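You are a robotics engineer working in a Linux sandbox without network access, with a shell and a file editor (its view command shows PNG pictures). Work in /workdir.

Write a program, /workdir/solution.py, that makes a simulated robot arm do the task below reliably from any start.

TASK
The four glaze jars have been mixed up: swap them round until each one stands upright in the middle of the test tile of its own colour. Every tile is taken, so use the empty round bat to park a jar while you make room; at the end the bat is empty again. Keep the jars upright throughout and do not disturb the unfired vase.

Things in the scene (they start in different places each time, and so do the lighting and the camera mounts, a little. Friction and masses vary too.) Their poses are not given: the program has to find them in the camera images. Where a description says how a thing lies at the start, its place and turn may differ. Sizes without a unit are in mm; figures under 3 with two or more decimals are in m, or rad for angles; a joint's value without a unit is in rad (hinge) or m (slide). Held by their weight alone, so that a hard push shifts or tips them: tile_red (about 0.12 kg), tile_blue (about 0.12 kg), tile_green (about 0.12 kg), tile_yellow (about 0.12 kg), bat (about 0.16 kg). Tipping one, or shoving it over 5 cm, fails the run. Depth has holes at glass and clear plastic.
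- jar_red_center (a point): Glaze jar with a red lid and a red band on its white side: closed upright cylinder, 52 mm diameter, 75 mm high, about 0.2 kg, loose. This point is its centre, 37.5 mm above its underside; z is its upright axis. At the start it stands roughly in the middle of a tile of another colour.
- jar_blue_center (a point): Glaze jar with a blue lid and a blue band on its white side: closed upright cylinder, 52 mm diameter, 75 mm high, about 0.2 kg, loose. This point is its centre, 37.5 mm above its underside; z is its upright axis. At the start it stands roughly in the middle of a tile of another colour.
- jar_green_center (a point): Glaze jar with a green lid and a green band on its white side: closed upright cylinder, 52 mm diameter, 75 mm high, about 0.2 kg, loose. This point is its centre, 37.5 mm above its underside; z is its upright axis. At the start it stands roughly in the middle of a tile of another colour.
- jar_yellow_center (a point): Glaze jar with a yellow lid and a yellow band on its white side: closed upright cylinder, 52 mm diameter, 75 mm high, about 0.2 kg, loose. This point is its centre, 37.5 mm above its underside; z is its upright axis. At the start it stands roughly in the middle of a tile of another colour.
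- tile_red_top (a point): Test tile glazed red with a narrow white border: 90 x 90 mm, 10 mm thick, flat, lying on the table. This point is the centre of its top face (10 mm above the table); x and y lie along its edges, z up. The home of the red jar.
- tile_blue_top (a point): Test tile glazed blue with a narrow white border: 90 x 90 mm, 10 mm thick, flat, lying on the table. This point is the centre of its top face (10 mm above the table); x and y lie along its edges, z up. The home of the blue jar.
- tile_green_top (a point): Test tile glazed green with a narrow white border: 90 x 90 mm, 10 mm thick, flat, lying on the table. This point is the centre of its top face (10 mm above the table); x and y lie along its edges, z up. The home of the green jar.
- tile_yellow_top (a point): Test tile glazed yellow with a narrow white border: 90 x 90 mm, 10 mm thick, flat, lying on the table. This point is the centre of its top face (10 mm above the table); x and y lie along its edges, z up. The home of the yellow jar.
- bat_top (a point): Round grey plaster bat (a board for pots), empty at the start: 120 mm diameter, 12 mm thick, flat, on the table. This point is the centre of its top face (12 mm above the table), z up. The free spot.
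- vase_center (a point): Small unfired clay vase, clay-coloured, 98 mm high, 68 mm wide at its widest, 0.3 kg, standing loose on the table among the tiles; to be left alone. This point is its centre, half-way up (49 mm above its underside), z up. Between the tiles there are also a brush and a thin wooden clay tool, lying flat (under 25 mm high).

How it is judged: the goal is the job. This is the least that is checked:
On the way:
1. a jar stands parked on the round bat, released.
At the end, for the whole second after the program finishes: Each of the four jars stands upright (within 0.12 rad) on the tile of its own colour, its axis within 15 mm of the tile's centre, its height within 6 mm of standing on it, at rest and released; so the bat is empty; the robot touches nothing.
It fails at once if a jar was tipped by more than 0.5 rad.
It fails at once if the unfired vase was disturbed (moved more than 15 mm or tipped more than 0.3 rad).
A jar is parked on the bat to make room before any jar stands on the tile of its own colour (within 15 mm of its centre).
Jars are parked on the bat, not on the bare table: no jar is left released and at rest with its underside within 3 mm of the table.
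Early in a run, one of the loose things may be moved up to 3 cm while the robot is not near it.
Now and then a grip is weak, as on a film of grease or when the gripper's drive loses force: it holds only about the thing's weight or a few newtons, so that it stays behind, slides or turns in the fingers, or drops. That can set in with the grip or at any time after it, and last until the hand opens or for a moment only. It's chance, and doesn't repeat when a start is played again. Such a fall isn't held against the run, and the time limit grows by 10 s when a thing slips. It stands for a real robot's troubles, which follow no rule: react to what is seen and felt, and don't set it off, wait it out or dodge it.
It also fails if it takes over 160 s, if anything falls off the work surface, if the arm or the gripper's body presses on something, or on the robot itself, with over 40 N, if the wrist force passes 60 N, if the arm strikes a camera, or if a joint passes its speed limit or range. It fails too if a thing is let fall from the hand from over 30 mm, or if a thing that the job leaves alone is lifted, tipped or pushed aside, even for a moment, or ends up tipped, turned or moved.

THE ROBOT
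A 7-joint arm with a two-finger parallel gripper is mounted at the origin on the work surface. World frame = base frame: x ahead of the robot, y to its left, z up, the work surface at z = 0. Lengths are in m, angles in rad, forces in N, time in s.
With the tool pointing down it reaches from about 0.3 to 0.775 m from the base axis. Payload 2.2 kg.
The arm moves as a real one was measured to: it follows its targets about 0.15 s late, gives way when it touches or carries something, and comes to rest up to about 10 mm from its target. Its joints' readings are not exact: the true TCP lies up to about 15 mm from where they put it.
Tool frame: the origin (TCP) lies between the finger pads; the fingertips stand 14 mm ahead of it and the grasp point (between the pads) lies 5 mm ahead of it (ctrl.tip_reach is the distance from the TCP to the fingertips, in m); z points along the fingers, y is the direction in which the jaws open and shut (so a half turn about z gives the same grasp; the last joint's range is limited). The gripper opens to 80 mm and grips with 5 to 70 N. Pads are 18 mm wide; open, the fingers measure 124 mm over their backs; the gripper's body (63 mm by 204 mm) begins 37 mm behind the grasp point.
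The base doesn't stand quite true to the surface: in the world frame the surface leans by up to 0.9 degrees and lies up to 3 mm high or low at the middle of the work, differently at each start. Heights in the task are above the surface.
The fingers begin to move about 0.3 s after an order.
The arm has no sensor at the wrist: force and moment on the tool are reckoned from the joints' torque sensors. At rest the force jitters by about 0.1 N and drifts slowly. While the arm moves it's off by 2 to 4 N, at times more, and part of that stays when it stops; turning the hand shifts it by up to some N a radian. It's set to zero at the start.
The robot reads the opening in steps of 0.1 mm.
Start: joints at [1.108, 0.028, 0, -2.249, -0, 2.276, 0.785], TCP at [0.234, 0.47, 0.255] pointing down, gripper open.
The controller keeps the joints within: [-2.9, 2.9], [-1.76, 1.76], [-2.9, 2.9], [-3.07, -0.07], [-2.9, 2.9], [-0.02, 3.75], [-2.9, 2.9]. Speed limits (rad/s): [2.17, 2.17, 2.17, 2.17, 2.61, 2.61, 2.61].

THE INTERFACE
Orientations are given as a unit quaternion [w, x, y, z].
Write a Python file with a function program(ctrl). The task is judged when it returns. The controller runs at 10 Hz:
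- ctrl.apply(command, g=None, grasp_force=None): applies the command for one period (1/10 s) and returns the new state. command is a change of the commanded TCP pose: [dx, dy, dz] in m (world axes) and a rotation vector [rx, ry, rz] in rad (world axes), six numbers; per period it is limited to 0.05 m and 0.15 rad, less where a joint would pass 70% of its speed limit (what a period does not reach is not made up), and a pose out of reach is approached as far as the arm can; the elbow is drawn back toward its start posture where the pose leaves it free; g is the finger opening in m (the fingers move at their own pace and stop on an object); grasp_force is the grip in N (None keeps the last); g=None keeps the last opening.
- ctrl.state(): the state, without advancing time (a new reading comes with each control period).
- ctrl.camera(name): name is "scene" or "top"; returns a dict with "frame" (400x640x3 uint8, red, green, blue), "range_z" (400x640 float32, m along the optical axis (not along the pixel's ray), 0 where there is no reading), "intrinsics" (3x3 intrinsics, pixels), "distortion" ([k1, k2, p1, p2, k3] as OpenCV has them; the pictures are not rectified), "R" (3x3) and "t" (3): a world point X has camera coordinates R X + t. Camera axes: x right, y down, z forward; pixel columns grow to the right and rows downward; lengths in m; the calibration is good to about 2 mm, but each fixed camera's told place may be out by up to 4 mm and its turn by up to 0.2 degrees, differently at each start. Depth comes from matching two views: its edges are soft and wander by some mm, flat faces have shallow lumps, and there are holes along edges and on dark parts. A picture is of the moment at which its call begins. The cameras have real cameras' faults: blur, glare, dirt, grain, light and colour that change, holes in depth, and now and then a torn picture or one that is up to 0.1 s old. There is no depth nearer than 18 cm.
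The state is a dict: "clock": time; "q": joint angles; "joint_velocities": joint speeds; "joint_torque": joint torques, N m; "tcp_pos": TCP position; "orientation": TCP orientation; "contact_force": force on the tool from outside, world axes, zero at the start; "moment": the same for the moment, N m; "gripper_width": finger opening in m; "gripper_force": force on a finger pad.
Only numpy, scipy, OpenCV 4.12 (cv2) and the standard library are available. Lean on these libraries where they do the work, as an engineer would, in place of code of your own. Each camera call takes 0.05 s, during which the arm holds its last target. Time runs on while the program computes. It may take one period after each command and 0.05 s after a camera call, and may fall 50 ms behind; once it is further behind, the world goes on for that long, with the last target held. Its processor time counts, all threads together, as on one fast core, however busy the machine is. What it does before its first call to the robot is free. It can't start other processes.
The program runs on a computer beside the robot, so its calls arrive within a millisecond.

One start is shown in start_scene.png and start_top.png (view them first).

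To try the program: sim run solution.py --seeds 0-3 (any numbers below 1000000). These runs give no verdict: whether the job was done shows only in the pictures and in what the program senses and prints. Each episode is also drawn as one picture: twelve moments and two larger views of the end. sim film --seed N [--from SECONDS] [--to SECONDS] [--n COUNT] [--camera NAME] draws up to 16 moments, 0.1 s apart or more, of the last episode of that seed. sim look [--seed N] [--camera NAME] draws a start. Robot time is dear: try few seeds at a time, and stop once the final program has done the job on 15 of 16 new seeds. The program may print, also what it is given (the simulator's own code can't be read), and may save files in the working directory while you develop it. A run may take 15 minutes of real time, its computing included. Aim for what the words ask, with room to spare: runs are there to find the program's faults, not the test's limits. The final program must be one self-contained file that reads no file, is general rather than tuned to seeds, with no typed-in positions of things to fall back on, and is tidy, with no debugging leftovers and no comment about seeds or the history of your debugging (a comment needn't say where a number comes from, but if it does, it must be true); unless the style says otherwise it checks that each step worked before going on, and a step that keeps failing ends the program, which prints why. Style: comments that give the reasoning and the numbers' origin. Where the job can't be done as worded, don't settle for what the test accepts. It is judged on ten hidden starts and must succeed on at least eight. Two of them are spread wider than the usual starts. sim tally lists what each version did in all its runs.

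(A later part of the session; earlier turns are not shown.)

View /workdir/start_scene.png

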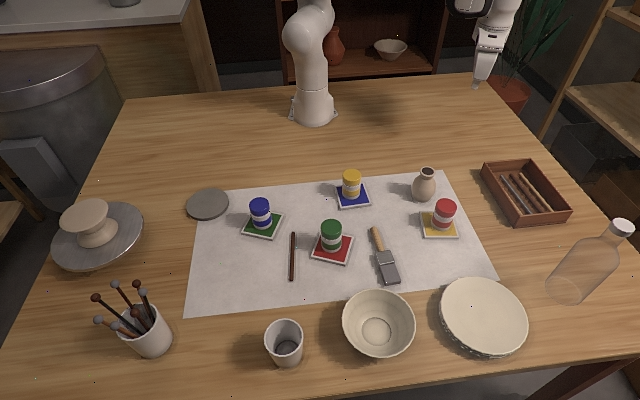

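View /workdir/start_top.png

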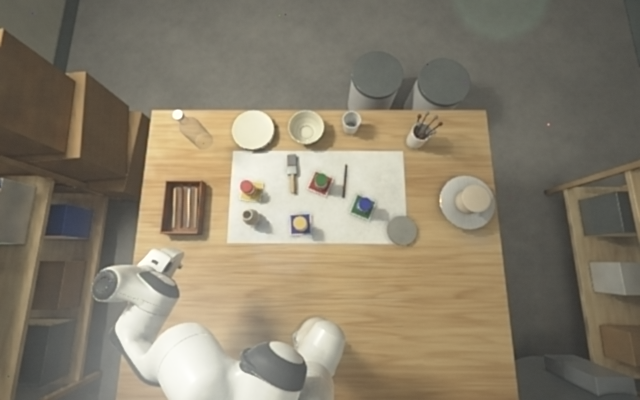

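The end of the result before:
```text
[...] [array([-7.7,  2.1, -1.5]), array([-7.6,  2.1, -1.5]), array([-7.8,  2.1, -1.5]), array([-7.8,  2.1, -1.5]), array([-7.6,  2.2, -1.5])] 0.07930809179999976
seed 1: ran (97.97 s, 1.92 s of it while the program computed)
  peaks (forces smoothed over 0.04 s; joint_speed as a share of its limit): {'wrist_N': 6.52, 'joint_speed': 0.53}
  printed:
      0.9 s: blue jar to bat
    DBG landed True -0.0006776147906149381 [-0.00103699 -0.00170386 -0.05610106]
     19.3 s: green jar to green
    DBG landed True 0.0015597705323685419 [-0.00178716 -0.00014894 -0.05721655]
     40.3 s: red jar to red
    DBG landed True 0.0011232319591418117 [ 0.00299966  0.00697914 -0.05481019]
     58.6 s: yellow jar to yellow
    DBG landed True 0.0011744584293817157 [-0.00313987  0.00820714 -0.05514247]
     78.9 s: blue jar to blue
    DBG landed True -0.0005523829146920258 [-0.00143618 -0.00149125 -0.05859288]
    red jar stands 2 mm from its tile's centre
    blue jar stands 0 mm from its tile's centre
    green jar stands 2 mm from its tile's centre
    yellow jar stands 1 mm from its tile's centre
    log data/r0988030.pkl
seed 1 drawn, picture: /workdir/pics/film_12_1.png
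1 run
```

View /workdir/pics/film_12_1.png

```bash
cd /workdir; cat > an.py <<'E'
import pickle,sys,numpy as np
np.set_printoptions(precision=1,suppress=True,linewidth=190,floatmode='fixed')
d=pickle.load(open(sys.argv[1],'rb'));t0,t1=map(float,sys.argv[2:4]);k=int(sys.argv[4]) if len(sys.argv)>4 else 1
rows=[]
if k:
  for s in d['log'][::k]: rows.append((s['clock'],f"tcp{(s['rep']+s['err'])*1e3} e{(s['rep']-s['target'])*1e3} tr{s['trim']*1e3} F{s['contact_force']} w{s['gripper_width']*1e3:.1f} g{s['gripper_force']:.1f}"))
for t,n,a,r in d['ev']:
    s=min(d['log'],key=lambda s:abs(s['clock']-t))
    if n=='fit_hand': rows.append((t,f"  HAND at {a[0]*1e3} yaw {np.arctan2(a[1][1,0],a[1][0,0]):.2f} err {None if r is None else (r-s['rep'])*1e3}"))
    if n=='fit_held_jar': rows.append((t,f"  HELD {a[0]} {None if r is None else (r*1e3,(r-a[1])*1e3)}"))
    if n=='route': rows.append((t,f"  ROUTE {len(r[0])} clear {r[1]}"))
for t,r in sorted(rows,key=lambda r:r[0]):
    if t0<=t<=t1: print(f'{t:.2f}',r)
E
python3 an.py data/r0988030.pkl 0 200 0; python3 an.py data/r0988030.pkl 40 59
```

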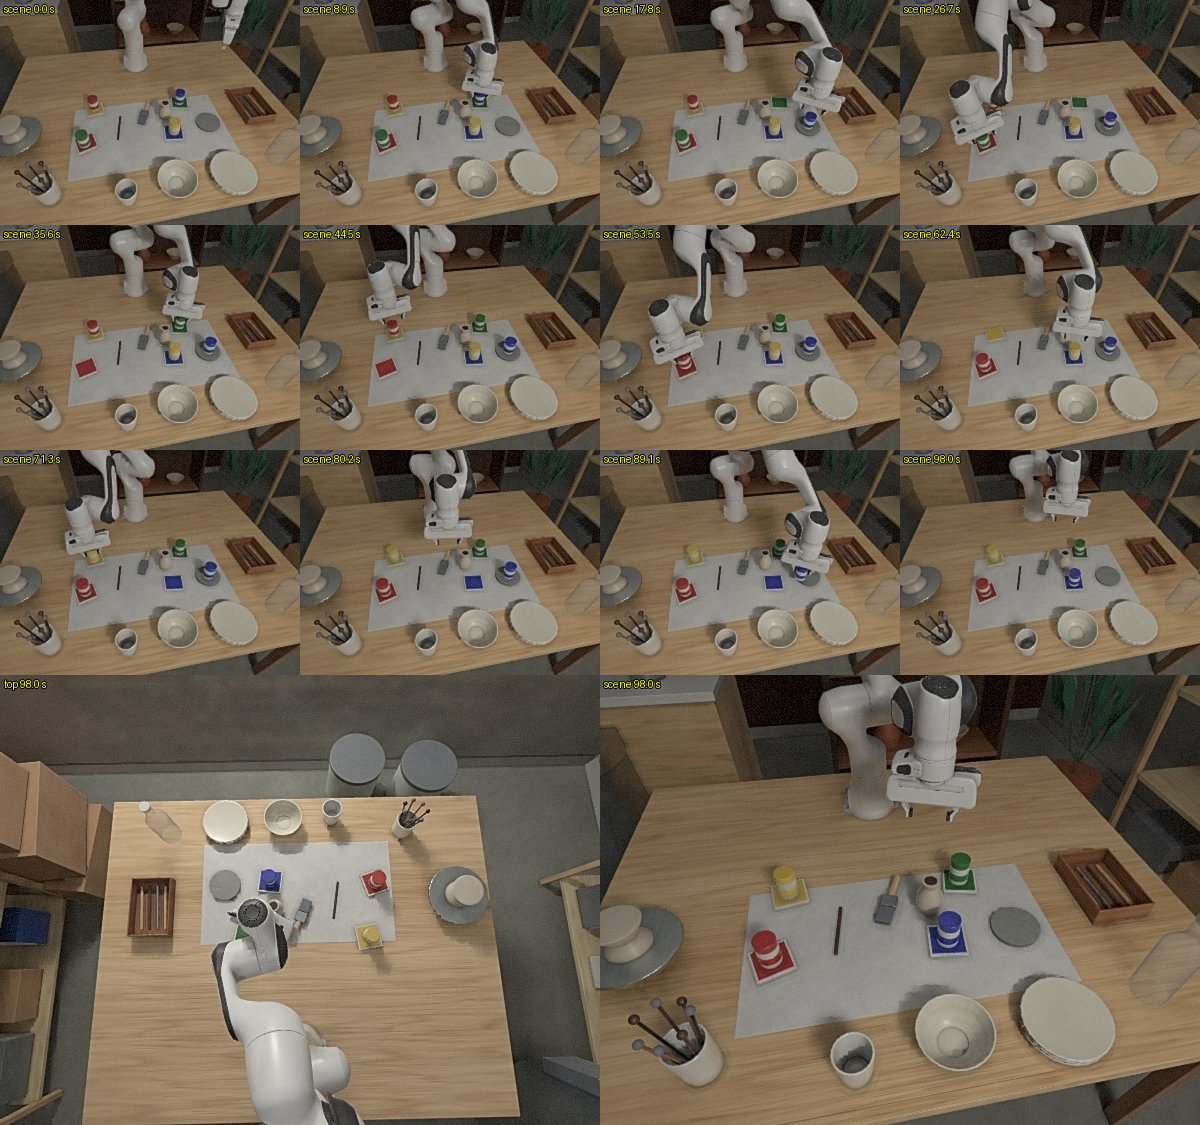

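```text
3.72   HAND at [400.0 192.5 144.8] yaw -0.37 err [-9.4  1.4  2.1]
9.92   HAND at [397.5 188.6  95.0] yaw -0.39 err [-7.4 -0.6  0.2]
9.92   HELD blue (array([397.8, 188.5,  38.5]), array([-1.5,  2.3,  4.5]))
9.97   ROUTE 20 clear True
12.97   HAND at [590.7 280.8  88.9] yaw -0.60 err [-9.6  1.3 -1.2]
12.97   HELD blue (array([587.4, 281.0,  31.5]), array([ 0.7, -3.6, -1.5]))
22.98   HAND at [ 591.2 -305.8  145.3] yaw 0.33 err [-3.4  1.4 -5.7]
28.93   HAND at [ 588.1 -304.4   90.1] yaw 0.35 err [-6.4  2.2 -5.6]
28.93   HELD green (array([ 585.5, -298.3,   36.3]), array([0.9, 4.6, 1.5]))
28.99   ROUTE 56 clear True
34.09   HAND at [404.3 191.2  89.1] yaw -0.38 err [-7.1 -0.7 -0.2]
34.09   HELD green (array([401.9, 188.0,  37.5]), array([-1.7, -5.7, -3.5]))
43.51   HAND at [ 367.7 -264.9  145.6] yaw 0.19 err [-3.5 -0.8 -5.4]
49.21   HAND at [ 365.0 -262.7   92.0] yaw 0.20 err [-6.6  0.7 -3.3]
49.21   HELD red (array([ 363.3, -254.4,   36.3]), array([ 2.3,  6.4, -1.5]))
49.27   ROUTE 22 clear True
52.33   HAND at [ 587.1 -303.1   91.5] yaw 0.34 err [-6.1  2.3 -6.4]
52.33   HELD red (array([ 590.5, -294.4,   33.7]), array([ 1.8, -0.1,  2.5]))
61.80   HAND at [589.4 107.5 145.6] yaw -0.36 err [-8.6  1.4 -1.6]
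67.80   HAND at [588.2 107.8  92.2] yaw -0.38 err [-10.0   2.8  -0.7]
67.80   HELD yellow (array([587.4, 107.9,  35.5]), array([ 1.5, -1.1, -0.5]))
67.86   ROUTE 58 clear True
72.76   HAND at [ 371.2 -263.9   93.4] yaw 0.19 err [-5.7  0.5 -2.1]
72.76   HELD yellow (array([ 372.5, -258.1,   36.6]), array([-3.5,  9.6,  2.5]))
82.48   HAND at [588.7 279.1 145.4] yaw -0.60 err [-7.5  2.6 -1.0]
88.28   HAND at [585.9 278.5  93.0] yaw -0.62 err [-9.8  1.1  0.3]
88.28   HELD blue (array([583.7, 274.7,  37.1]), array([ 0.4, -2.0,  0.5]))
88.36   ROUTE 18 clear True
91.16   HAND at [593.1 105.0  94.7] yaw -0.38 err [-9.1  3.6  0.5]
91.16   HELD blue (array([592.4, 106.1,  36.1]), array([-1.2,  1.1, -1.5]))
40.36 tcp[395.0 188.5 235.4] e[-4.9 -1.8  5.5] tr[-7.4 -1.1  4.7] F[-2.7  1.4  0.8] w80.0 g0.0
40.46 tcp[394.8 188.2 235.0] e[-4.8  2.6  6.0] tr[-6.2 -0.5  3.2] F[-2.5  1.7  1.3] w80.0 g0.0
40.56 tcp[394.2 185.8 233.6] e[-4.5 12.3  6.8] tr[-4.9  0.1  2.0] F[-2.2  2.3  1.4] w80.0 g0.0
40.66 tcp[393.9 178.8 230.5] e[-3.4 25.7  7.5] tr[-3.5  0.6  0.9] F[-2.5  3.6  1.1] w80.0 g0.0
40.76 tcp[393.7 164.2 225.0] e[-1.6 38.9  7.2] tr[-2.2  0.8  0.3] F[-3.0  4.1  0.5] w80.0 g0.0
40.86 tcp[394.6 140.7 217.5] e[ 1.7 47.3  5.7] tr[-1.1  0.6  0.3] F[-1.8  3.9  0.3] w80.0 g0.0
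40.96 tcp[395.8 109.5 209.4] e[ 5.3 48.6  3.7] tr[-0.7  0.3  1.0] F[-1.4  2.0 -0.0] w80.0 g0.0
41.06 tcp[395.4  74.5 202.6] e[ 7.2 46.1  3.0] tr[-1.1  0.2  2.3] F[-2.3  2.9  0.1] w80.0 g0.0
41.16 tcp[392.8  40.4 197.8] e[ 7.0 44.5  4.3] tr[-2.0  0.9  3.9] F[-2.0  1.2 -0.2] w80.0 g0.0
41.26 tcp[388.8   8.2 194.2] e[ 5.3 44.9  6.7] tr[-2.9  2.0  5.1] F[-2.8  2.0  1.2] w80.0 g0.0
41.36 tcp[384.4 -22.7 190.7] e[ 3.2 46.4  9.3] tr[-3.3  2.9  5.7] F[-2.5  1.1  0.4] w80.0 g0.0
41.46 tcp[379.8 -53.4 187.4] e[ 1.0 48.3 12.0] tr[-3.2  3.5  5.6] F[-3.0  1.8  1.0] w80.0 g0.0
41.56 tcp[375.0 -83.8 185.1] e[-1.5 50.4 15.8] tr[-2.6  3.7  4.9] F[-1.8  1.7  0.9] w80.0 g0.0
41.66 tcp[ 370.0 -114.3  181.4] e[-4.0 52.3 18.2] tr[-1.4  3.3  3.2] F[-2.7  1.3  1.0] w80.0 g0.0
41.76 tcp[ 365.5 -145.9  175.8] e[-6.2 52.7 18.5] tr[0.5 2.4 1.0] F[-2.3  1.6  1.1] w80.0 g0.0
41.86 tcp[ 363.1 -177.7  169.5] e[-6.6 48.6 17.5] tr[ 3.0  1.2 -1.4] F[-3.1  0.8  0.1] w80.0 g0.0
41.96 tcp[ 362.8 -207.9  162.7] e[-5.5 38.9 14.5] tr[ 5.4  0.0 -3.7] F[-2.8  0.9  0.9] w80.0 g0.0
42.06 tcp[ 363.9 -233.2  155.4] e[-3.4 25.6  9.5] tr[ 7.4 -1.1 -5.8] F[-2.3 -0.0  1.6] w80.0 g0.0
42.16 tcp[ 365.7 -251.7  148.3] e[-1.3 11.9  3.2] tr[ 8.7 -2.0 -7.1] F[-2.6 -0.4  0.9] w80.0 g0.0
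42.26 tcp[ 368.1 -261.5  142.4] e[ 1.1  2.7 -2.6] tr[ 9.2 -2.3 -7.4] F[-2.7  0.4  0.3] w80.0 g0.0
42.36 tcp[ 371.0 -263.9  138.8] e[ 4.0  0.2 -6.2] tr[ 8.9 -2.2 -6.6] F[-2.1  0.6  0.6] w80.0 g0.0
42.46 tcp[ 373.1 -263.2  137.9] e[ 6.1  1.0 -7.1] tr[ 7.9 -2.2 -5.0] F[-2.5  0.9  0.6] w80.0 g0.0
42.56 tcp[ 373.7 -263.0  138.0] e[ 6.8  1.1 -7.0] tr[ 6.4 -2.4 -3.2] F[-2.7  0.9 -0.2] w80.0 g0.0
42.66 tcp[ 373.3 -264.1  137.9] e[ 6.3  0.1 -7.1] tr[ 4.7 -2.7 -1.5] F[-2.5  1.3 -0.1] w80.0 g0.0
42.76 tcp[ 372.5 -265.3  137.8] e[ 5.5 -1.2 -7.2] tr[ 3.2 -2.7  0.3] F[-2.6  0.4 -0.9] w80.0 g0.0
42.86 tcp[ 372.2 -266.2  138.6] e[ 5.3 -2.1 -6.4] tr[ 1.8 -2.5  2.1] F[-3.2  0.3 -1.4] w80.0 g0.0
42.96 tcp[ 372.6 -267.0  140.4] e[ 5.6 -2.9 -4.6] tr[ 0.5 -1.9  3.7] F[-2.4  0.7 -1.0] w80.0 g0.0
43.06 tcp[ 372.6 -267.6  142.3] e[ 5.7 -3.4 -2.7] tr[-0.9 -1.2  4.8] F[-2.5  0.4 -0.8] w80.0 g0.0
43.16 tcp[ 371.7 -267.3  143.6] e[ 4.7 -3.1 -1.4] tr[-2.3 -0.4  5.5] F[-2.2  0.6 -0.8] w80.0 g0.0
43.26 tcp[ 370.2 -266.4  144.5] e[ 3.2 -2.3 -0.5] tr[-3.5  0.4  5.8] F[-2.0  0.5 -1.1] w80.0 g0.0
43.51   HAND at [ 367.7 -264.9  145.6] yaw 0.19 err [-3.5 -0.8 -5.4]
43.61 tcp[ 370.9 -264.5  141.1] e[ 0.5 -0.5  1.2] tr[-4.3  1.0  6.0] F[-0.2 -0.1 -1.3] w80.0 g0.0
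43.71 tcp[ 370.7 -264.1  140.8] e[ 0.5 -0.1  2.8] tr[-4.4  1.1  5.7] F[-0.0 -0.7 -1.2] w80.0 g0.0
43.81 tcp[ 369.8 -263.4  139.9] e[0.2 0.6 6.1] tr[-4.5  1.2  5.5] F[ 0.6 -0.7 -0.2] w80.0 g0.0
43.91 tcp[ 368.1 -262.3  138.4] e[-0.9  1.7 10.7] tr[-4.4  1.0  5.3] F[-0.3 -1.1  1.0] w80.0 g0.0
44.01 tcp[ 365.4 -260.8  136.1] e[-2.9  3.2 15.1] tr[-4.0  0.6  4.7] F[-1.0 -0.8  1.6] w80.0 g0.0
44.11 tcp[ 363.1 -260.0  132.5] e[-4.6  4.1 17.6] tr[-3.0 -0.2  3.3] F[-1.0 -0.5  2.2] w80.0 g0.0
44.21 tcp[ 361.8 -260.1  126.6] e[-5.4  3.9 15.9] tr[-1.6 -1.2  1.3] F[-2.0  0.7  1.3] w80.0 g0.0
44.31 tcp[ 361.5 -260.8  119.3] e[-5.5  3.3 10.4] tr[-0.0 -2.2 -0.9] F[-1.4  0.3  0.0] w80.0 g0.0
44.41 tcp[ 361.5 -261.2  112.5] e[-5.5  2.9  3.9] tr[ 1.5 -3.0 -2.5] F[-3.1  0.6  0.9] w80.0 g0.0
44.51 tcp[ 362.7 -262.1  108.6] e[-4.3  2.0  0.0] tr[ 2.9 -3.8 -3.2] F[-2.0  0.5  0.1] w80.0 g0.0
44.61 tcp[ 364.7 -263.3  107.5] e[-2.2  0.8 -1.1] tr[ 4.0 -4.3 -3.2] F[-2.0  0.4 -1.1] w80.0 g0.0
44.71 tcp[ 366.6 -264.3  107.8] e[-0.4 -0.2 -0.8] tr[ 4.5 -4.5 -2.9] F[-2.1  0.2 -1.3] w80.0 g0.0
44.81 tcp[ 367.7 -264.9  108.3] e[ 0.7 -0.8 -0.4] tr[ 4.6 -4.4 -2.7] F[-2.2  0.5 -1.4] w80.0 g0.0
44.91 tcp[ 368.1 -264.9  108.4] e[ 1.1 -0.8 -0.2] tr[ 4.4 -4.2 -2.6] F[-2.5 -0.2 -0.8] w80.0 g0.0
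45.01 tcp[ 368.2 -264.8  108.3] e[ 1.2 -0.7  5.7] tr[ 4.1 -4.0 -2.5] F[-2.3 -0.3 -0.6] w80.0 g0.0
45.11 tcp[ 367.8 -264.4  106.8] e[ 0.8 -0.3 10.1] tr[ 3.8 -3.9 -2.5] F[-2.4 -0.8 -0.1] w80.0 g0.0
45.21 tcp[ 367.1 -264.1  102.2] e[ 0.1 -0.0 11.6] tr[ 3.6 -3.8 -2.5] F[-1.8  0.2  1.3] w80.0 g0.0
45.31 tcp[ 366.4 -263.9   95.6] e[-0.6  0.2 10.9] tr[ 3.6 -3.8 -2.5] F[-0.7 -0.1  1.5] w80.0 g0.0
45.41 tcp[ 365.7 -263.6   88.4] e[-1.3  0.5  9.8] tr[ 3.8 -3.8 -2.5] F[-0.2  0.2  1.4] w80.0 g0.0
45.51 tcp[ 365.4 -263.4   81.9] e[-1.6  0.7  9.3] tr[ 4.1 -4.0 -2.5] F[-1.9  0.1  0.4] w80.0 g0.0
45.61 tcp[ 365.6 -263.3   76.2] e[-1.4  0.7  9.4] tr[ 4.5 -4.1 -2.5] F[-2.0 -0.1  1.3] w80.0 g0.0
45.71 tcp[ 366.1 -263.5   70.9] e[-0.9  0.6  4.0] tr[ 4.8 -4.3 -2.5] F[-1.7 -0.9  0.8] w80.0 g0.0
45.81 tcp[ 366.8 -264.0   66.9] e[-0.2  0.1  0.1] tr[ 5.0 -4.5 -2.5] F[-1.8 -0.5  0.6] w80.0 g0.0
45.91 tcp[ 367.8 -264.7   65.9] e[ 0.8 -0.6 -1.0] tr[ 5.1 -4.5 -2.5] F[-2.7 -0.1  0.9] w80.0 g0.0
46.01 tcp[ 368.6 -265.2   66.3] e[ 1.6 -1.1 -0.6] tr[ 4.9 -4.3 -2.3] F[-3.4  0.2  0.7] w80.0 g0.0
46.11 tcp[ 368.8 -265.3   66.3] e[ 1.8 -1.2 -0.5] tr[ 4.5 -4.1 -2.2] F[-3.7  0.7  0.1] w80.0 g0.0
46.21 tcp[ 368.8 -265.2   66.3] e[ 1.9 -1.1 -0.6] tr[ 4.1 -3.8 -2.0] F[-3.6  0.1  0.1] w80.0 g0.0
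46.31 tcp[ 368.9 -265.1   66.2] e[ 1.9 -1.0 -0.6] tr[ 3.6 -3.5 -1.9] F[-3.8  0.2  0.5] w80.0 g0.0
46.41 tcp[ 368.9 -265.1   66.2] e[ 1.9 -1.0 -0.7] tr[ 3.1 -3.2 -1.7] F[-3.6  0.0  0.5] w80.0 g0.0
46.51 tcp[ 368.8 -265.0   66.1] e[ 1.9 -0.9 -0.7] tr[ 2.7 -3.0 -1.6] F[-3.5 -0.1  0.5] w80.0 g0.0
46.61 tcp[ 368.8 -265.0   66.1] e[ 1.8 -0.9 -0.8] tr[ 2.2 -2.8 -1.4] F[-3.6 -0.2  0.6] w80.0 g0.0
46.71 tcp[ 368.8 -265.0   66.0] e[ 1.8 -0.9 -0.8] tr[ 1.7 -2.5 -1.2] F[-3.4 -0.2  0.5] w80.0 g0.0
46.81 tcp[ 368.8 -265.0   66.0] e[ 1.8 -0.9 -0.8] tr[ 1.3 -2.3 -1.0] F[-3.2 -0.1  0.6] w80.0 g0.0
46.91 tcp[ 368.7 -265.0   65.9] e[ 1.7 -0.9 -0.9] tr[ 0.8 -2.0 -0.8] F[-3.0 -0.1  0.6] w80.0 g0.0
47.01 tcp[ 368.4 -264.8   65.7] e[ 1.5 -0.7 -1.1] tr[ 0.8 -2.0 -0.8] F[-3.1 -0.3  0.8] w80.0 g0.0
47.11 tcp[ 368.3 -264.7   65.6] e[ 1.3 -0.6 -1.2] tr[ 0.8 -2.0 -0.8] F[-2.8 -0.2  0.7] w80.0 g0.0
47.21 tcp[ 368.3 -264.6   65.6] e[ 1.3 -0.5 -1.3] tr[ 0.8 -2.0 -0.8] F[-2.8 -0.3  0.5] w73.9 g0.0
47.31 tcp[ 368.3 -264.6   65.5] e[ 1.3 -0.5 -1.3] tr[ 0.8 -2.0 -0.8] F[-2.8 -0.7 -0.0] w64.3 g0.2
47.41 tcp[ 368.2 -264.7   65.5] e[ 1.2 -0.6 -1.3] tr[ 0.8 -2.0 -0.8] F[-2.9 -0.9  0.0] w54.4 g0.2
47.51 tcp[ 368.1 -264.7   65.5] e[ 1.1 -0.6 -1.4] tr[ 0.8 -2.0 -0.8] F[-3.3 -0.6  1.6] w51.6 g39.7
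47.61 tcp[ 368.1 -264.7   65.4] e[ 1.1 -0.6 -1.4] tr[ 0.8 -2.0 -0.8] F[-3.5 -0.6  2.7] w51.6 g39.7
47.71 tcp[ 368.1 -264.7   65.4] e[ 1.1 -0.6 -1.5] tr[ 0.8 -2.0 -0.8] F[-3.8 -0.3  4.2] w51.6 g39.7
47.81 tcp[ 368.1 -264.7   65.4] e[ 1.1 -0.7 -2.5] tr[ 0.6 -1.9 -0.4] F[-3.7 -0.1  4.5] w51.6 g39.7
47.91 tcp[ 368.1 -264.8   65.5] e[ 1.1 -0.7 -4.9] tr[ 0.3 -1.7 -0.1] F[-3.2 -0.3  2.6] w51.6 g39.7
48.01 tcp[ 368.1 -264.8   65.5] e[ 1.1 -0.7 -8.6] tr[ 0.0 -1.5  0.4] F[-2.6 -0.4 -0.3] w51.6 g39.7
48.11 tcp[ 368.4 -264.9   66.1] e[  1.5  -0.8 -12.7] tr[-0.3 -1.4  1.3] F[-2.4  0.1 -1.3] w51.6 g39.7
48.21 tcp[ 369.9 -265.8   69.0] e[  2.9  -1.7 -14.5] tr[-0.6 -1.2  2.9] F[-1.6 -0.0 -2.6] w51.6 g39.7
48.31 tcp[ 371.8 -267.1   74.4] e[  4.8  -3.0 -12.9] tr[-1.4 -0.7  4.7] F[-2.3  0.5 -2.3] w51.6 g39.7
48.41 tcp[ 372.2 -267.4   80.6] e[ 5.2 -3.3 -9.1] tr[-2.6  0.0  6.4] F[-1.1  0.3 -2.0] w51.6 g39.7
48.51 tcp[ 371.2 -266.8   86.3] e[ 4.2 -2.7 -4.4] tr[-3.9  0.9  7.6] F[-0.9 -0.3 -2.9] w51.6 g39.7
48.61 tcp[ 369.4 -265.6   90.4] e[ 2.4 -1.6 -0.4] tr[-4.9  1.5  8.2] F[-2.1 -0.0 -2.7] w51.6 g39.7
48.71 tcp[ 367.6 -264.4   92.3] e[ 0.6 -0.3  1.5] tr[-5.5  1.9  8.1] F[-1.3 -0.1 -2.3] w51.6 g39.7
48.81 tcp[ 366.1 -263.4   92.6] e[-0.9  0.7  1.8] tr[-5.7  2.0  7.7] F[-1.0 -0.5 -1.8] w51.6 g39.7
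48.91 tcp[ 365.2 -262.8   92.1] e[-1.8  1.2  1.3] tr[-5.4  1.8  7.3] F[-0.7 -0.5 -1.4] w51.6 g39.7
49.01 tcp[ 365.1 -262.7   92.0] e[-1.9  1.4  1.2] tr[-5.0  1.5  7.0] F[-0.5 -1.0 -1.0] w51.6 g39.7
49.21   HAND at [ 365.0 -262.7   92.0] yaw 0.20 err [-6.6  0.7 -3.3]
49.21   HELD red (array([ 363.3, -254.4,   36.3]), array([ 2.3,  6.4, -1.5]))
49.27   ROUTE 22 clear True
49.38 tcp[ 362.1 -261.5   93.6] e[-2.3  1.5  1.2] tr[-4.5  1.2  6.7] F[-0.6 -0.8 -1.1] w51.6 g39.7
49.48 tcp[ 362.2 -261.4   93.6] e[-4.7  2.8  1.3] tr[-4.0  0.8  6.4] F[-0.6 -1.0 -1.2] w51.6 g39.7
49.58 tcp[ 362.6 -261.3   93.8] e[-10.1   6.9   1.4] tr[-3.5  0.5  6.1] F[-1.1 -0.3 -1.4] w51.6 g39.7
49.67 tcp[ 365.8 -263.0   95.9] e[-16.9  12.0   3.6] tr[-2.8 -0.1  5.8] F[-3.6  0.5 -2.0] w51.6 g39.7
49.77 tcp[ 372.9 -267.4  100.1] e[-23.2  17.0   7.7] tr[-1.7 -0.9  4.9] F[-3.1  1.1 -1.6] w51.6 g39.7
49.88 tcp[ 384.2 -275.0  103.7] e[-28.3  18.5  11.4] tr[-0.5 -1.9  2.9] F[-3.3  0.7 -0.9] w51.6 g39.7
49.98 tcp[ 399.2 -284.5  104.7] e[-31.7  14.1  12.4] tr[ 0.8 -3.1  0.1] F[-3.8  0.5 -1.1] w51.6 g39.7
50.08 tcp[ 417.3 -292.8  102.5] e[-32.7   7.0  10.2] tr[ 2.0 -4.2 -3.0] F[-3.4  0.4 -0.7] w51.6 g39.7
50.17 tcp[ 437.3 -297.7   97.8] e[-31.9   2.3   5.5] tr[ 3.1 -5.0 -5.6] F[-2.6 -0.1 -1.4] w51.6 g39.7
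50.27 tcp[ 457.8 -299.7   92.8] e[-30.5   0.3   0.5] tr[ 3.9 -5.4 -6.9] F[-3.2  0.6 -1.7] w51.6 g39.7
50.38 tcp[ 478.2 -300.3   89.4] e[-29.3  -0.3  -2.9] tr[ 4.3 -5.5 -7.0] F[-2.5 -0.3 -1.0] w51.6 g39.7
50.48 tcp[ 498.3 -300.2   88.3] e[-28.3  -0.2  -4.0] tr[ 4.5 -5.4 -6.3] F[-2.4 -0.4 -1.3] w51.6 g39.7
50.58 tcp[ 517.9 -299.8   89.1] e[-27.5   0.3  -3.3] tr[ 4.4 -5.3 -5.3] F[-2.3 -0.7 -0.8] w51.6 g39.7
50.67 tcp[ 536.6 -299.6   90.6] e[-25.2   0.9  -1.7] tr[ 4.2 -5.4 -4.5] F[-2.7  0.8 -2.3] w51.6 g39.7
50.77 tcp[ 553.7 -299.7   91.7] e[-20.1   1.3  -0.6] tr[ 4.0 -5.5 -4.0] F[-0.8 -0.0 -1.0] w51.6 g39.7
50.88 tcp[ 567.7 -300.5   91.7] e[-13.2   1.0  -0.6] tr[ 4.0 -5.6 -3.9] F[-1.9  0.8 -1.4] w51.6 g39.7
50.98 tcp[ 577.5 -301.9   90.5] e[-6.2 -0.3 -1.8] tr[ 4.0 -5.7 -3.8] F[-2.0  1.2 -0.8] w51.6 g39.7
51.08 tcp[ 583.1 -303.5   88.9] e[-0.9 -1.8 -3.4] tr[ 4.0 -5.5 -3.3] F[-1.5  0.9 -1.1] w51.6 g39.7
51.17 tcp[ 585.4 -304.6   87.9] e[ 1.3 -2.9 -4.4] tr[ 3.8 -5.1 -2.5] F[-2.4  0.4 -1.9] w51.6 g39.7
51.27 tcp[ 585.9 -304.9   88.1] e[ 1.9 -3.2 -4.2] tr[ 3.4 -4.3 -1.4] F[-2.9  0.6 -2.0] w51.6 g39.7
51.38 tcp[ 586.2 -304.9   88.6] e[ 2.2 -3.2 -3.7] tr[ 2.9 -3.6 -0.3] F[-2.9  0.5 -2.1] w51.6 g39.7
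51.48 tcp[ 586.4 -304.6   88.8] e[ 2.4 -2.9 -3.5] tr[ 2.4 -2.7  0.6] F[-2.6  0.7 -2.5] w51.6 g39.7
51.58 tcp[ 586.7 -304.0   88.8] e[ 2.6 -2.4 -3.6] tr[ 1.7 -2.0  1.5] F[-2.8  0.1 -2.3] w51.6 g39.7
51.67 tcp[ 586.9 -303.6   88.7] e[ 2.9 -1.9 -3.6] tr[ 1.1 -1.4  2.4] F[-2.8 -0.1 -2.2] w51.6 g39.7
51.77 tcp[ 587.0 -303.2   88.7] e[ 3.0 -1.6 -3.6] tr[ 0.4 -1.0  3.2] F[-2.3  0.2 -2.1] w51.6 g39.7
51.88 tcp[ 587.1 -303.1   88.7] e[ 3.1 -1.4 -3.6] tr[-0.4 -0.6  4.1] F[-2.3  0.1 -2.1] w51.6 g39.7
51.98 tcp[ 587.1 -303.1   88.9] e[ 3.1 -1.4 -3.4] tr[-1.2 -0.2  5.0] F[-2.5 -0.1 -2.4] w51.6 g39.7
52.08 tcp[ 587.1 -303.1   89.7] e[ 3.1 -1.4 -2.7] tr[-1.9  0.1  5.9] F[-2.2 -0.5 -2.5] w51.6 g39.7
52.33   HAND at [ 587.1 -303.1   91.5] yaw 0.34 err [-6.1  2.3 -6.4]
52.33   HELD red (array([ 590.5, -294.4,   33.7]), array([ 1.8, -0.1,  2.5]))
52.43 tcp[ 587.4 -301.3   88.7] e[ 3.0 -1.3 -0.6] tr[-2.7  0.5  6.5] F[-1.8 -0.5 -2.5] w51.6 g39.7
52.53 tcp[ 587.3 -301.3   88.6] e[ 3.2 -0.8  0.2] tr[-3.5  0.8  6.7] F[-1.7 -0.5 -2.5] w51.6 g39.7
52.63 tcp[ 586.9 -301.1   88.4] e[3.4 0.6 1.8] tr[-4.2  1.2  6.9] F[-1.5 -0.6 -2.1] w51.6 g39.7
52.73 tcp[ 585.8 -300.6   87.3] e[3.3 2.8 3.7] tr[-4.9  1.4  7.0] F[-1.2 -0.1 -1.4] w51.6 g39.7
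52.83 tcp[ 583.8 -300.6   85.6] e[2.4 4.6 5.2] tr[-5.4  1.3  7.0] F[-1.1 -0.2 -1.5] w51.6 g39.7
52.93 tcp[ 580.9 -301.8   83.7] e[0.4 5.2 6.1] tr[-5.6  0.8  6.9] F[-0.9  0.9 -1.0] w51.6 g39.7
53.03 tcp[ 578.0 -303.4   82.0] e[-1.9  4.7  6.3] tr[-5.3  0.2  6.5] F[-0.6  0.4 -0.9] w51.6 g39.7
53.13 tcp[ 575.9 -304.7   80.9] e[-3.7  3.9  6.0] tr[-4.5 -0.5  5.7] F[-0.9  0.9 -0.6] w51.6 g39.7
53.23 tcp[ 574.9 -305.6   80.5] e[-4.6  3.1  5.7] tr[-3.5 -1.2  4.7] F[-0.5  1.4 -1.2] w51.6 g39.7
53.33 tcp[ 574.7 -305.8   80.3] e[-4.8  2.8  5.5] tr[-2.3 -1.9  3.4] F[-0.7  1.2 -0.5] w51.6 g39.7
53.43 tcp[ 574.5 -305.7   79.7] e[-5.0  3.0  4.8] tr[-1.1 -2.6  2.0] F[-1.3  1.0 -0.8] w51.6 g39.7
53.53 tcp[ 574.1 -305.5   78.4] e[-5.4  3.2  3.6] tr[ 0.2 -3.4  0.8] F[-1.3  1.0 -0.7] w51.6 g39.7
53.63 tcp[ 574.5 -305.7   77.2] e[-5.1  3.0  2.4] tr[ 1.5 -4.2 -0.1] F[-2.0  0.7 -1.0] w51.6 g39.7
53.73 tcp[ 575.7 -306.3   76.2] e[-3.8  2.3  1.4] tr[ 2.8 -4.9 -0.7] F[-2.3  0.4 -0.7] w51.6 g39.7
53.83 tcp[ 577.2 -307.1   75.5] e[-2.3  1.5  0.7] tr[ 3.7 -5.5 -1.0] F[-2.7  0.1 -0.4] w51.6 g39.7
53.93 tcp[ 578.6 -308.0   74.9] e[-0.9  0.7  0.0] tr[ 4.3 -5.9 -1.2] F[-2.7 -0.4 -0.7] w51.6 g39.7
54.03 tcp[ 579.7 -308.6   74.4] e[ 0.2  0.0 -0.4] tr[ 4.5 -6.0 -1.2] F[-2.8  0.3 -1.2] w51.6 g39.7
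54.13 tcp[ 580.4 -309.1   74.1] e[ 0.9 -0.4 -0.7] tr[ 4.5 -6.1 -1.1] F[-2.8  0.6 -1.3] w51.6 g39.7
54.23 tcp[ 580.7 -309.3   74.1] e[ 1.2 -0.6  1.3] tr[ 4.3 -6.0 -0.9] F[-3.0  0.8 -1.3] w51.6 g39.7
54.33 tcp[ 580.5 -309.2   73.6] e[ 1.0 -0.6  2.7] tr[ 4.0 -5.8 -0.9] F[-2.7  0.4 -1.0] w51.6 g39.7
54.43 tcp[ 580.0 -309.0   71.9] e[ 0.4 -0.3  3.1] tr[ 3.7 -5.7 -0.9] F[-2.1 -0.2 -0.7] w51.6 g39.7
54.53 tcp[ 579.2 -308.6   69.6] e[-0.3  0.1  2.8] tr[ 3.6 -5.6 -0.9] F[-2.1 -0.1 -1.0] w51.6 g39.7
54.63 tcp[ 578.5 -308.2   67.4] e[-1.0  0.4  2.6] tr[ 3.7 -5.6 -0.9] F[-0.8 -0.4 -1.1] w51.6 g39.7
54.73 tcp[ 578.5 -308.3   66.1] e[-1.0  0.4  3.3] tr[ 4.0 -5.7 -0.9] F[ 0.1  0.1 -0.2] w51.6 g39.7
54.83 tcp[ 578.8 -308.5   66.0] e[-0.7  0.1  5.2] tr[ 4.2 -5.8 -0.9] F[-1.2  0.7  1.9] w51.6 g39.7
54.93 tcp[ 578.9 -308.6   65.9] e[-0.6  0.1  7.1] tr[ 4.4 -5.8 -0.9] F[-1.6  1.4  3.4] w51.6 g39.7
55.03 tcp[ 579.0 -308.7   65.9] e[-0.5  0.0  0.0] tr[ 4.6 -5.9 -0.9] F[-1.5  1.3  3.0] w51.6 g39.7
55.13 tcp[ 579.3 -308.9   66.2] e[-0.2 -0.2  0.3] tr[ 4.6 -5.9 -0.9] F[-1.0  0.6 -1.7] w51.6 g39.7
55.23 tcp[ 579.5 -309.0   66.3] e[ 0.0 -0.3  0.4] tr[ 4.6 -5.9 -0.9] F[-1.3  1.0 -2.0] w51.6 g39.7
55.33 tcp[ 579.6 -309.0   66.2] e[ 0.1 -0.4  0.3] tr[ 4.6 -5.9 -0.9] F[-1.3  1.0 -1.8] w51.6 g39.7
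55.43 tcp[ 580.0 -309.2   66.6] e[ 0.4 -0.5  0.6] tr[ 4.6 -5.9 -0.9] F[-1.6  0.8 -0.4] w57.7 g0.0
55.53 tcp[ 580.5 -309.5   67.2] e[ 1.0 -0.8  1.2] tr[ 4.6 -5.9 -0.9] F[-1.4  1.1 -0.8] w67.2 g0.0
55.63 tcp[ 580.6 -309.6   67.3] e[ 1.1 -0.9  1.4] tr[ 4.6 -5.9 -0.9] F[-1.4  1.3 -0.9] w76.8 g0.0
55.73 tcp[ 580.6 -309.6   67.3] e[ 1.1 -0.9  1.4] tr[ 4.6 -5.9 -0.9] F[-1.3  1.3 -0.8] w79.6 g0.0
55.83 tcp[ 580.6 -309.6   67.3] e[ 1.1 -0.9  1.4] tr[ 4.6 -5.9 -0.9] F[-1.4  1.4 -0.8] w80.0 g0.0
55.93 tcp[ 580.6 -309.6   67.3] e[ 1.1 -0.9  1.4] tr[ 4.6 -5.9 -0.9] F[-1.5  1.4 -0.8] w80.0 g0.0
56.03 tcp[ 580.6 -309.6   67.3] e[ 1.1 -0.9  1.1] tr[ 4.6 -5.9 -0.9] F[-1.4  1.3 -0.7] w80.0 g0.0
56.13 tcp[ 580.7 -309.6   67.3] e[ 1.1 -0.9 -1.1] tr[ 4.3 -5.6 -1.3] F[-1.4  1.5 -0.9] w80.0 g0.0
56.23 tcp[ 581.0 -309.7   67.6] e[ 1.4 -1.1 -6.4] tr[ 4.0 -5.4 -1.6] F[-1.4  1.5 -0.5] w80.0 g0.0
56.33 tcp[ 582.3 -310.4   69.0] e[  2.8  -1.8 -14.0] tr[ 3.6 -5.1 -1.6] F[-2.3  1.2 -1.2] w80.0 g0.0
56.43 tcp[ 584.9 -311.9   72.7] e[  5.4  -3.2 -21.7] tr[ 2.9 -4.7 -1.1] F[-2.0  0.8 -2.2] w80.0 g0.0
56.53 tcp[ 587.7 -313.4   81.0] e[  8.2  -4.7 -25.5] tr[ 1.6 -3.9  0.4] F[-0.9  0.4 -2.6] w80.0 g0.0
56.63 tcp[ 589.4 -314.3   94.3] e[  9.9  -5.6 -23.7] tr[-0.5 -2.7  2.3] F[-0.7  0.3 -2.6] w80.0 g0.0
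56.73 tcp[ 589.7 -314.5  109.9] e[ 10.2  -5.8 -17.1] tr[-2.9 -1.3  3.8] F[-1.2  0.1 -1.1] w80.0 g0.0
56.83 tcp[ 587.8 -313.5  123.7] e[ 8.3 -4.8 -8.8] tr[-5.5  0.2  4.4] F[-1.4 -0.2  0.3] w80.0 g0.0
56.93 tcp[ 584.4 -311.7  132.7] e[ 4.9 -3.0 -2.0] tr[-7.6  1.4  4.1] F[-1.5  0.4  0.7] w80.0 g0.0
57.03 tcp[ 580.8 -309.8  136.4] e[ 1.3 -1.1  1.4] tr[-8.8  2.1  3.4] F[-1.1  0.4 -0.5] w80.0 g0.0
57.13 tcp[ 577.5 -308.0  135.9] e[-2.0  0.6  0.3] tr[-9.1  2.4  2.7] F[-0.6  0.2 -0.7] w80.0 g0.0
57.23 tcp[ 575.7 -307.1  134.3] e[-3.8  1.6 -6.4] tr[-8.6  2.3  2.4] F[-0.9  0.5 -0.4] w80.0 g0.0
57.33 tcp[ 575.9 -307.2  135.2] e[  4.1   1.5 -13.5] tr[-7.7  1.9  2.7] F[-0.6  0.5 -1.3] w80.0 g0.0
57.43 tcp[ 575.6 -307.9  140.4] e[ 23.7   0.8 -17.6] tr[-6.8  1.5  3.4] F[-0.3  1.0 -0.9] w80.0 g0.0
57.53 tcp[ 567.4 -309.9  148.7] e[ 42.3  -1.2 -22.0] tr[-6.8  1.3  4.5] F[ 1.6  1.6 -0.2] w80.0 g0.0
57.63 tcp[ 548.1 -314.0  160.1] e[ 53.8  -5.3 -25.3] tr[-8.2  1.6  5.7] F[ 1.8  0.1 -1.3] w80.0 g0.0
57.73 tcp[ 519.6 -318.5  175.4] e[ 56.2  -9.9 -24.6] tr[-10.6   2.9   6.7] F[ 0.9  0.7 -0.3] w80.0 g0.0
57.83 tcp[ 485.9 -320.5  193.3] e[ 49.2 -11.8 -19.4] tr[-13.1   5.4   7.4] F[-1.0  0.1 -0.4] w80.0 g0.0
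57.93 tcp[ 451.9 -318.1  210.5] e[ 35.1  -9.5 -11.5] tr[-14.8   8.3   7.3] F[-1.3 -1.2  0.7] w80.0 g0.0
58.03 tcp[ 423.2 -312.0  223.9] e[18.1 -3.4 -3.6] tr[-15.3  10.7   6.2] F[-2.6 -0.1  0.6] w80.0 g0.0
58.13 tcp[ 403.1 -304.3  231.9] e[2.6 4.4 2.1] tr[-14.4  11.6   4.6] F[-1.7 -0.3  0.6] w80.0 g0.0
58.23 tcp[ 392.2 -297.7  234.8] e[-7.8 10.9  4.8] tr[-12.4  10.5   2.8] F[-1.7  0.8 -0.2] w80.0 g0.0
58.70 tcp[ 388.1 -294.6  233.4] e[-12.1  13.6   3.5] tr[-9.8  7.7  1.3] F[-0.5  0.1 -0.4] w80.0 g0.0
58.80 tcp[ 388.1 -294.5  233.3] e[-14.1   9.2   4.3] tr[-6.7  4.2  0.4] F[-0.5  0.3 -0.5] w80.0 g0.0
58.90 tcp[ 388.8 -294.6  232.5] e[-18.4  -1.8   5.7] tr[-3.7  0.7 -0.5] F[-1.8 -0.1 -0.1] w80.0 g0.0
59.00 tcp[ 393.1 -291.7  230.4] e[-22.6 -17.7   7.4] tr[-0.6 -2.1 -1.2] F[-3.7 -0.9 -0.2] w80.0 g0.0
```

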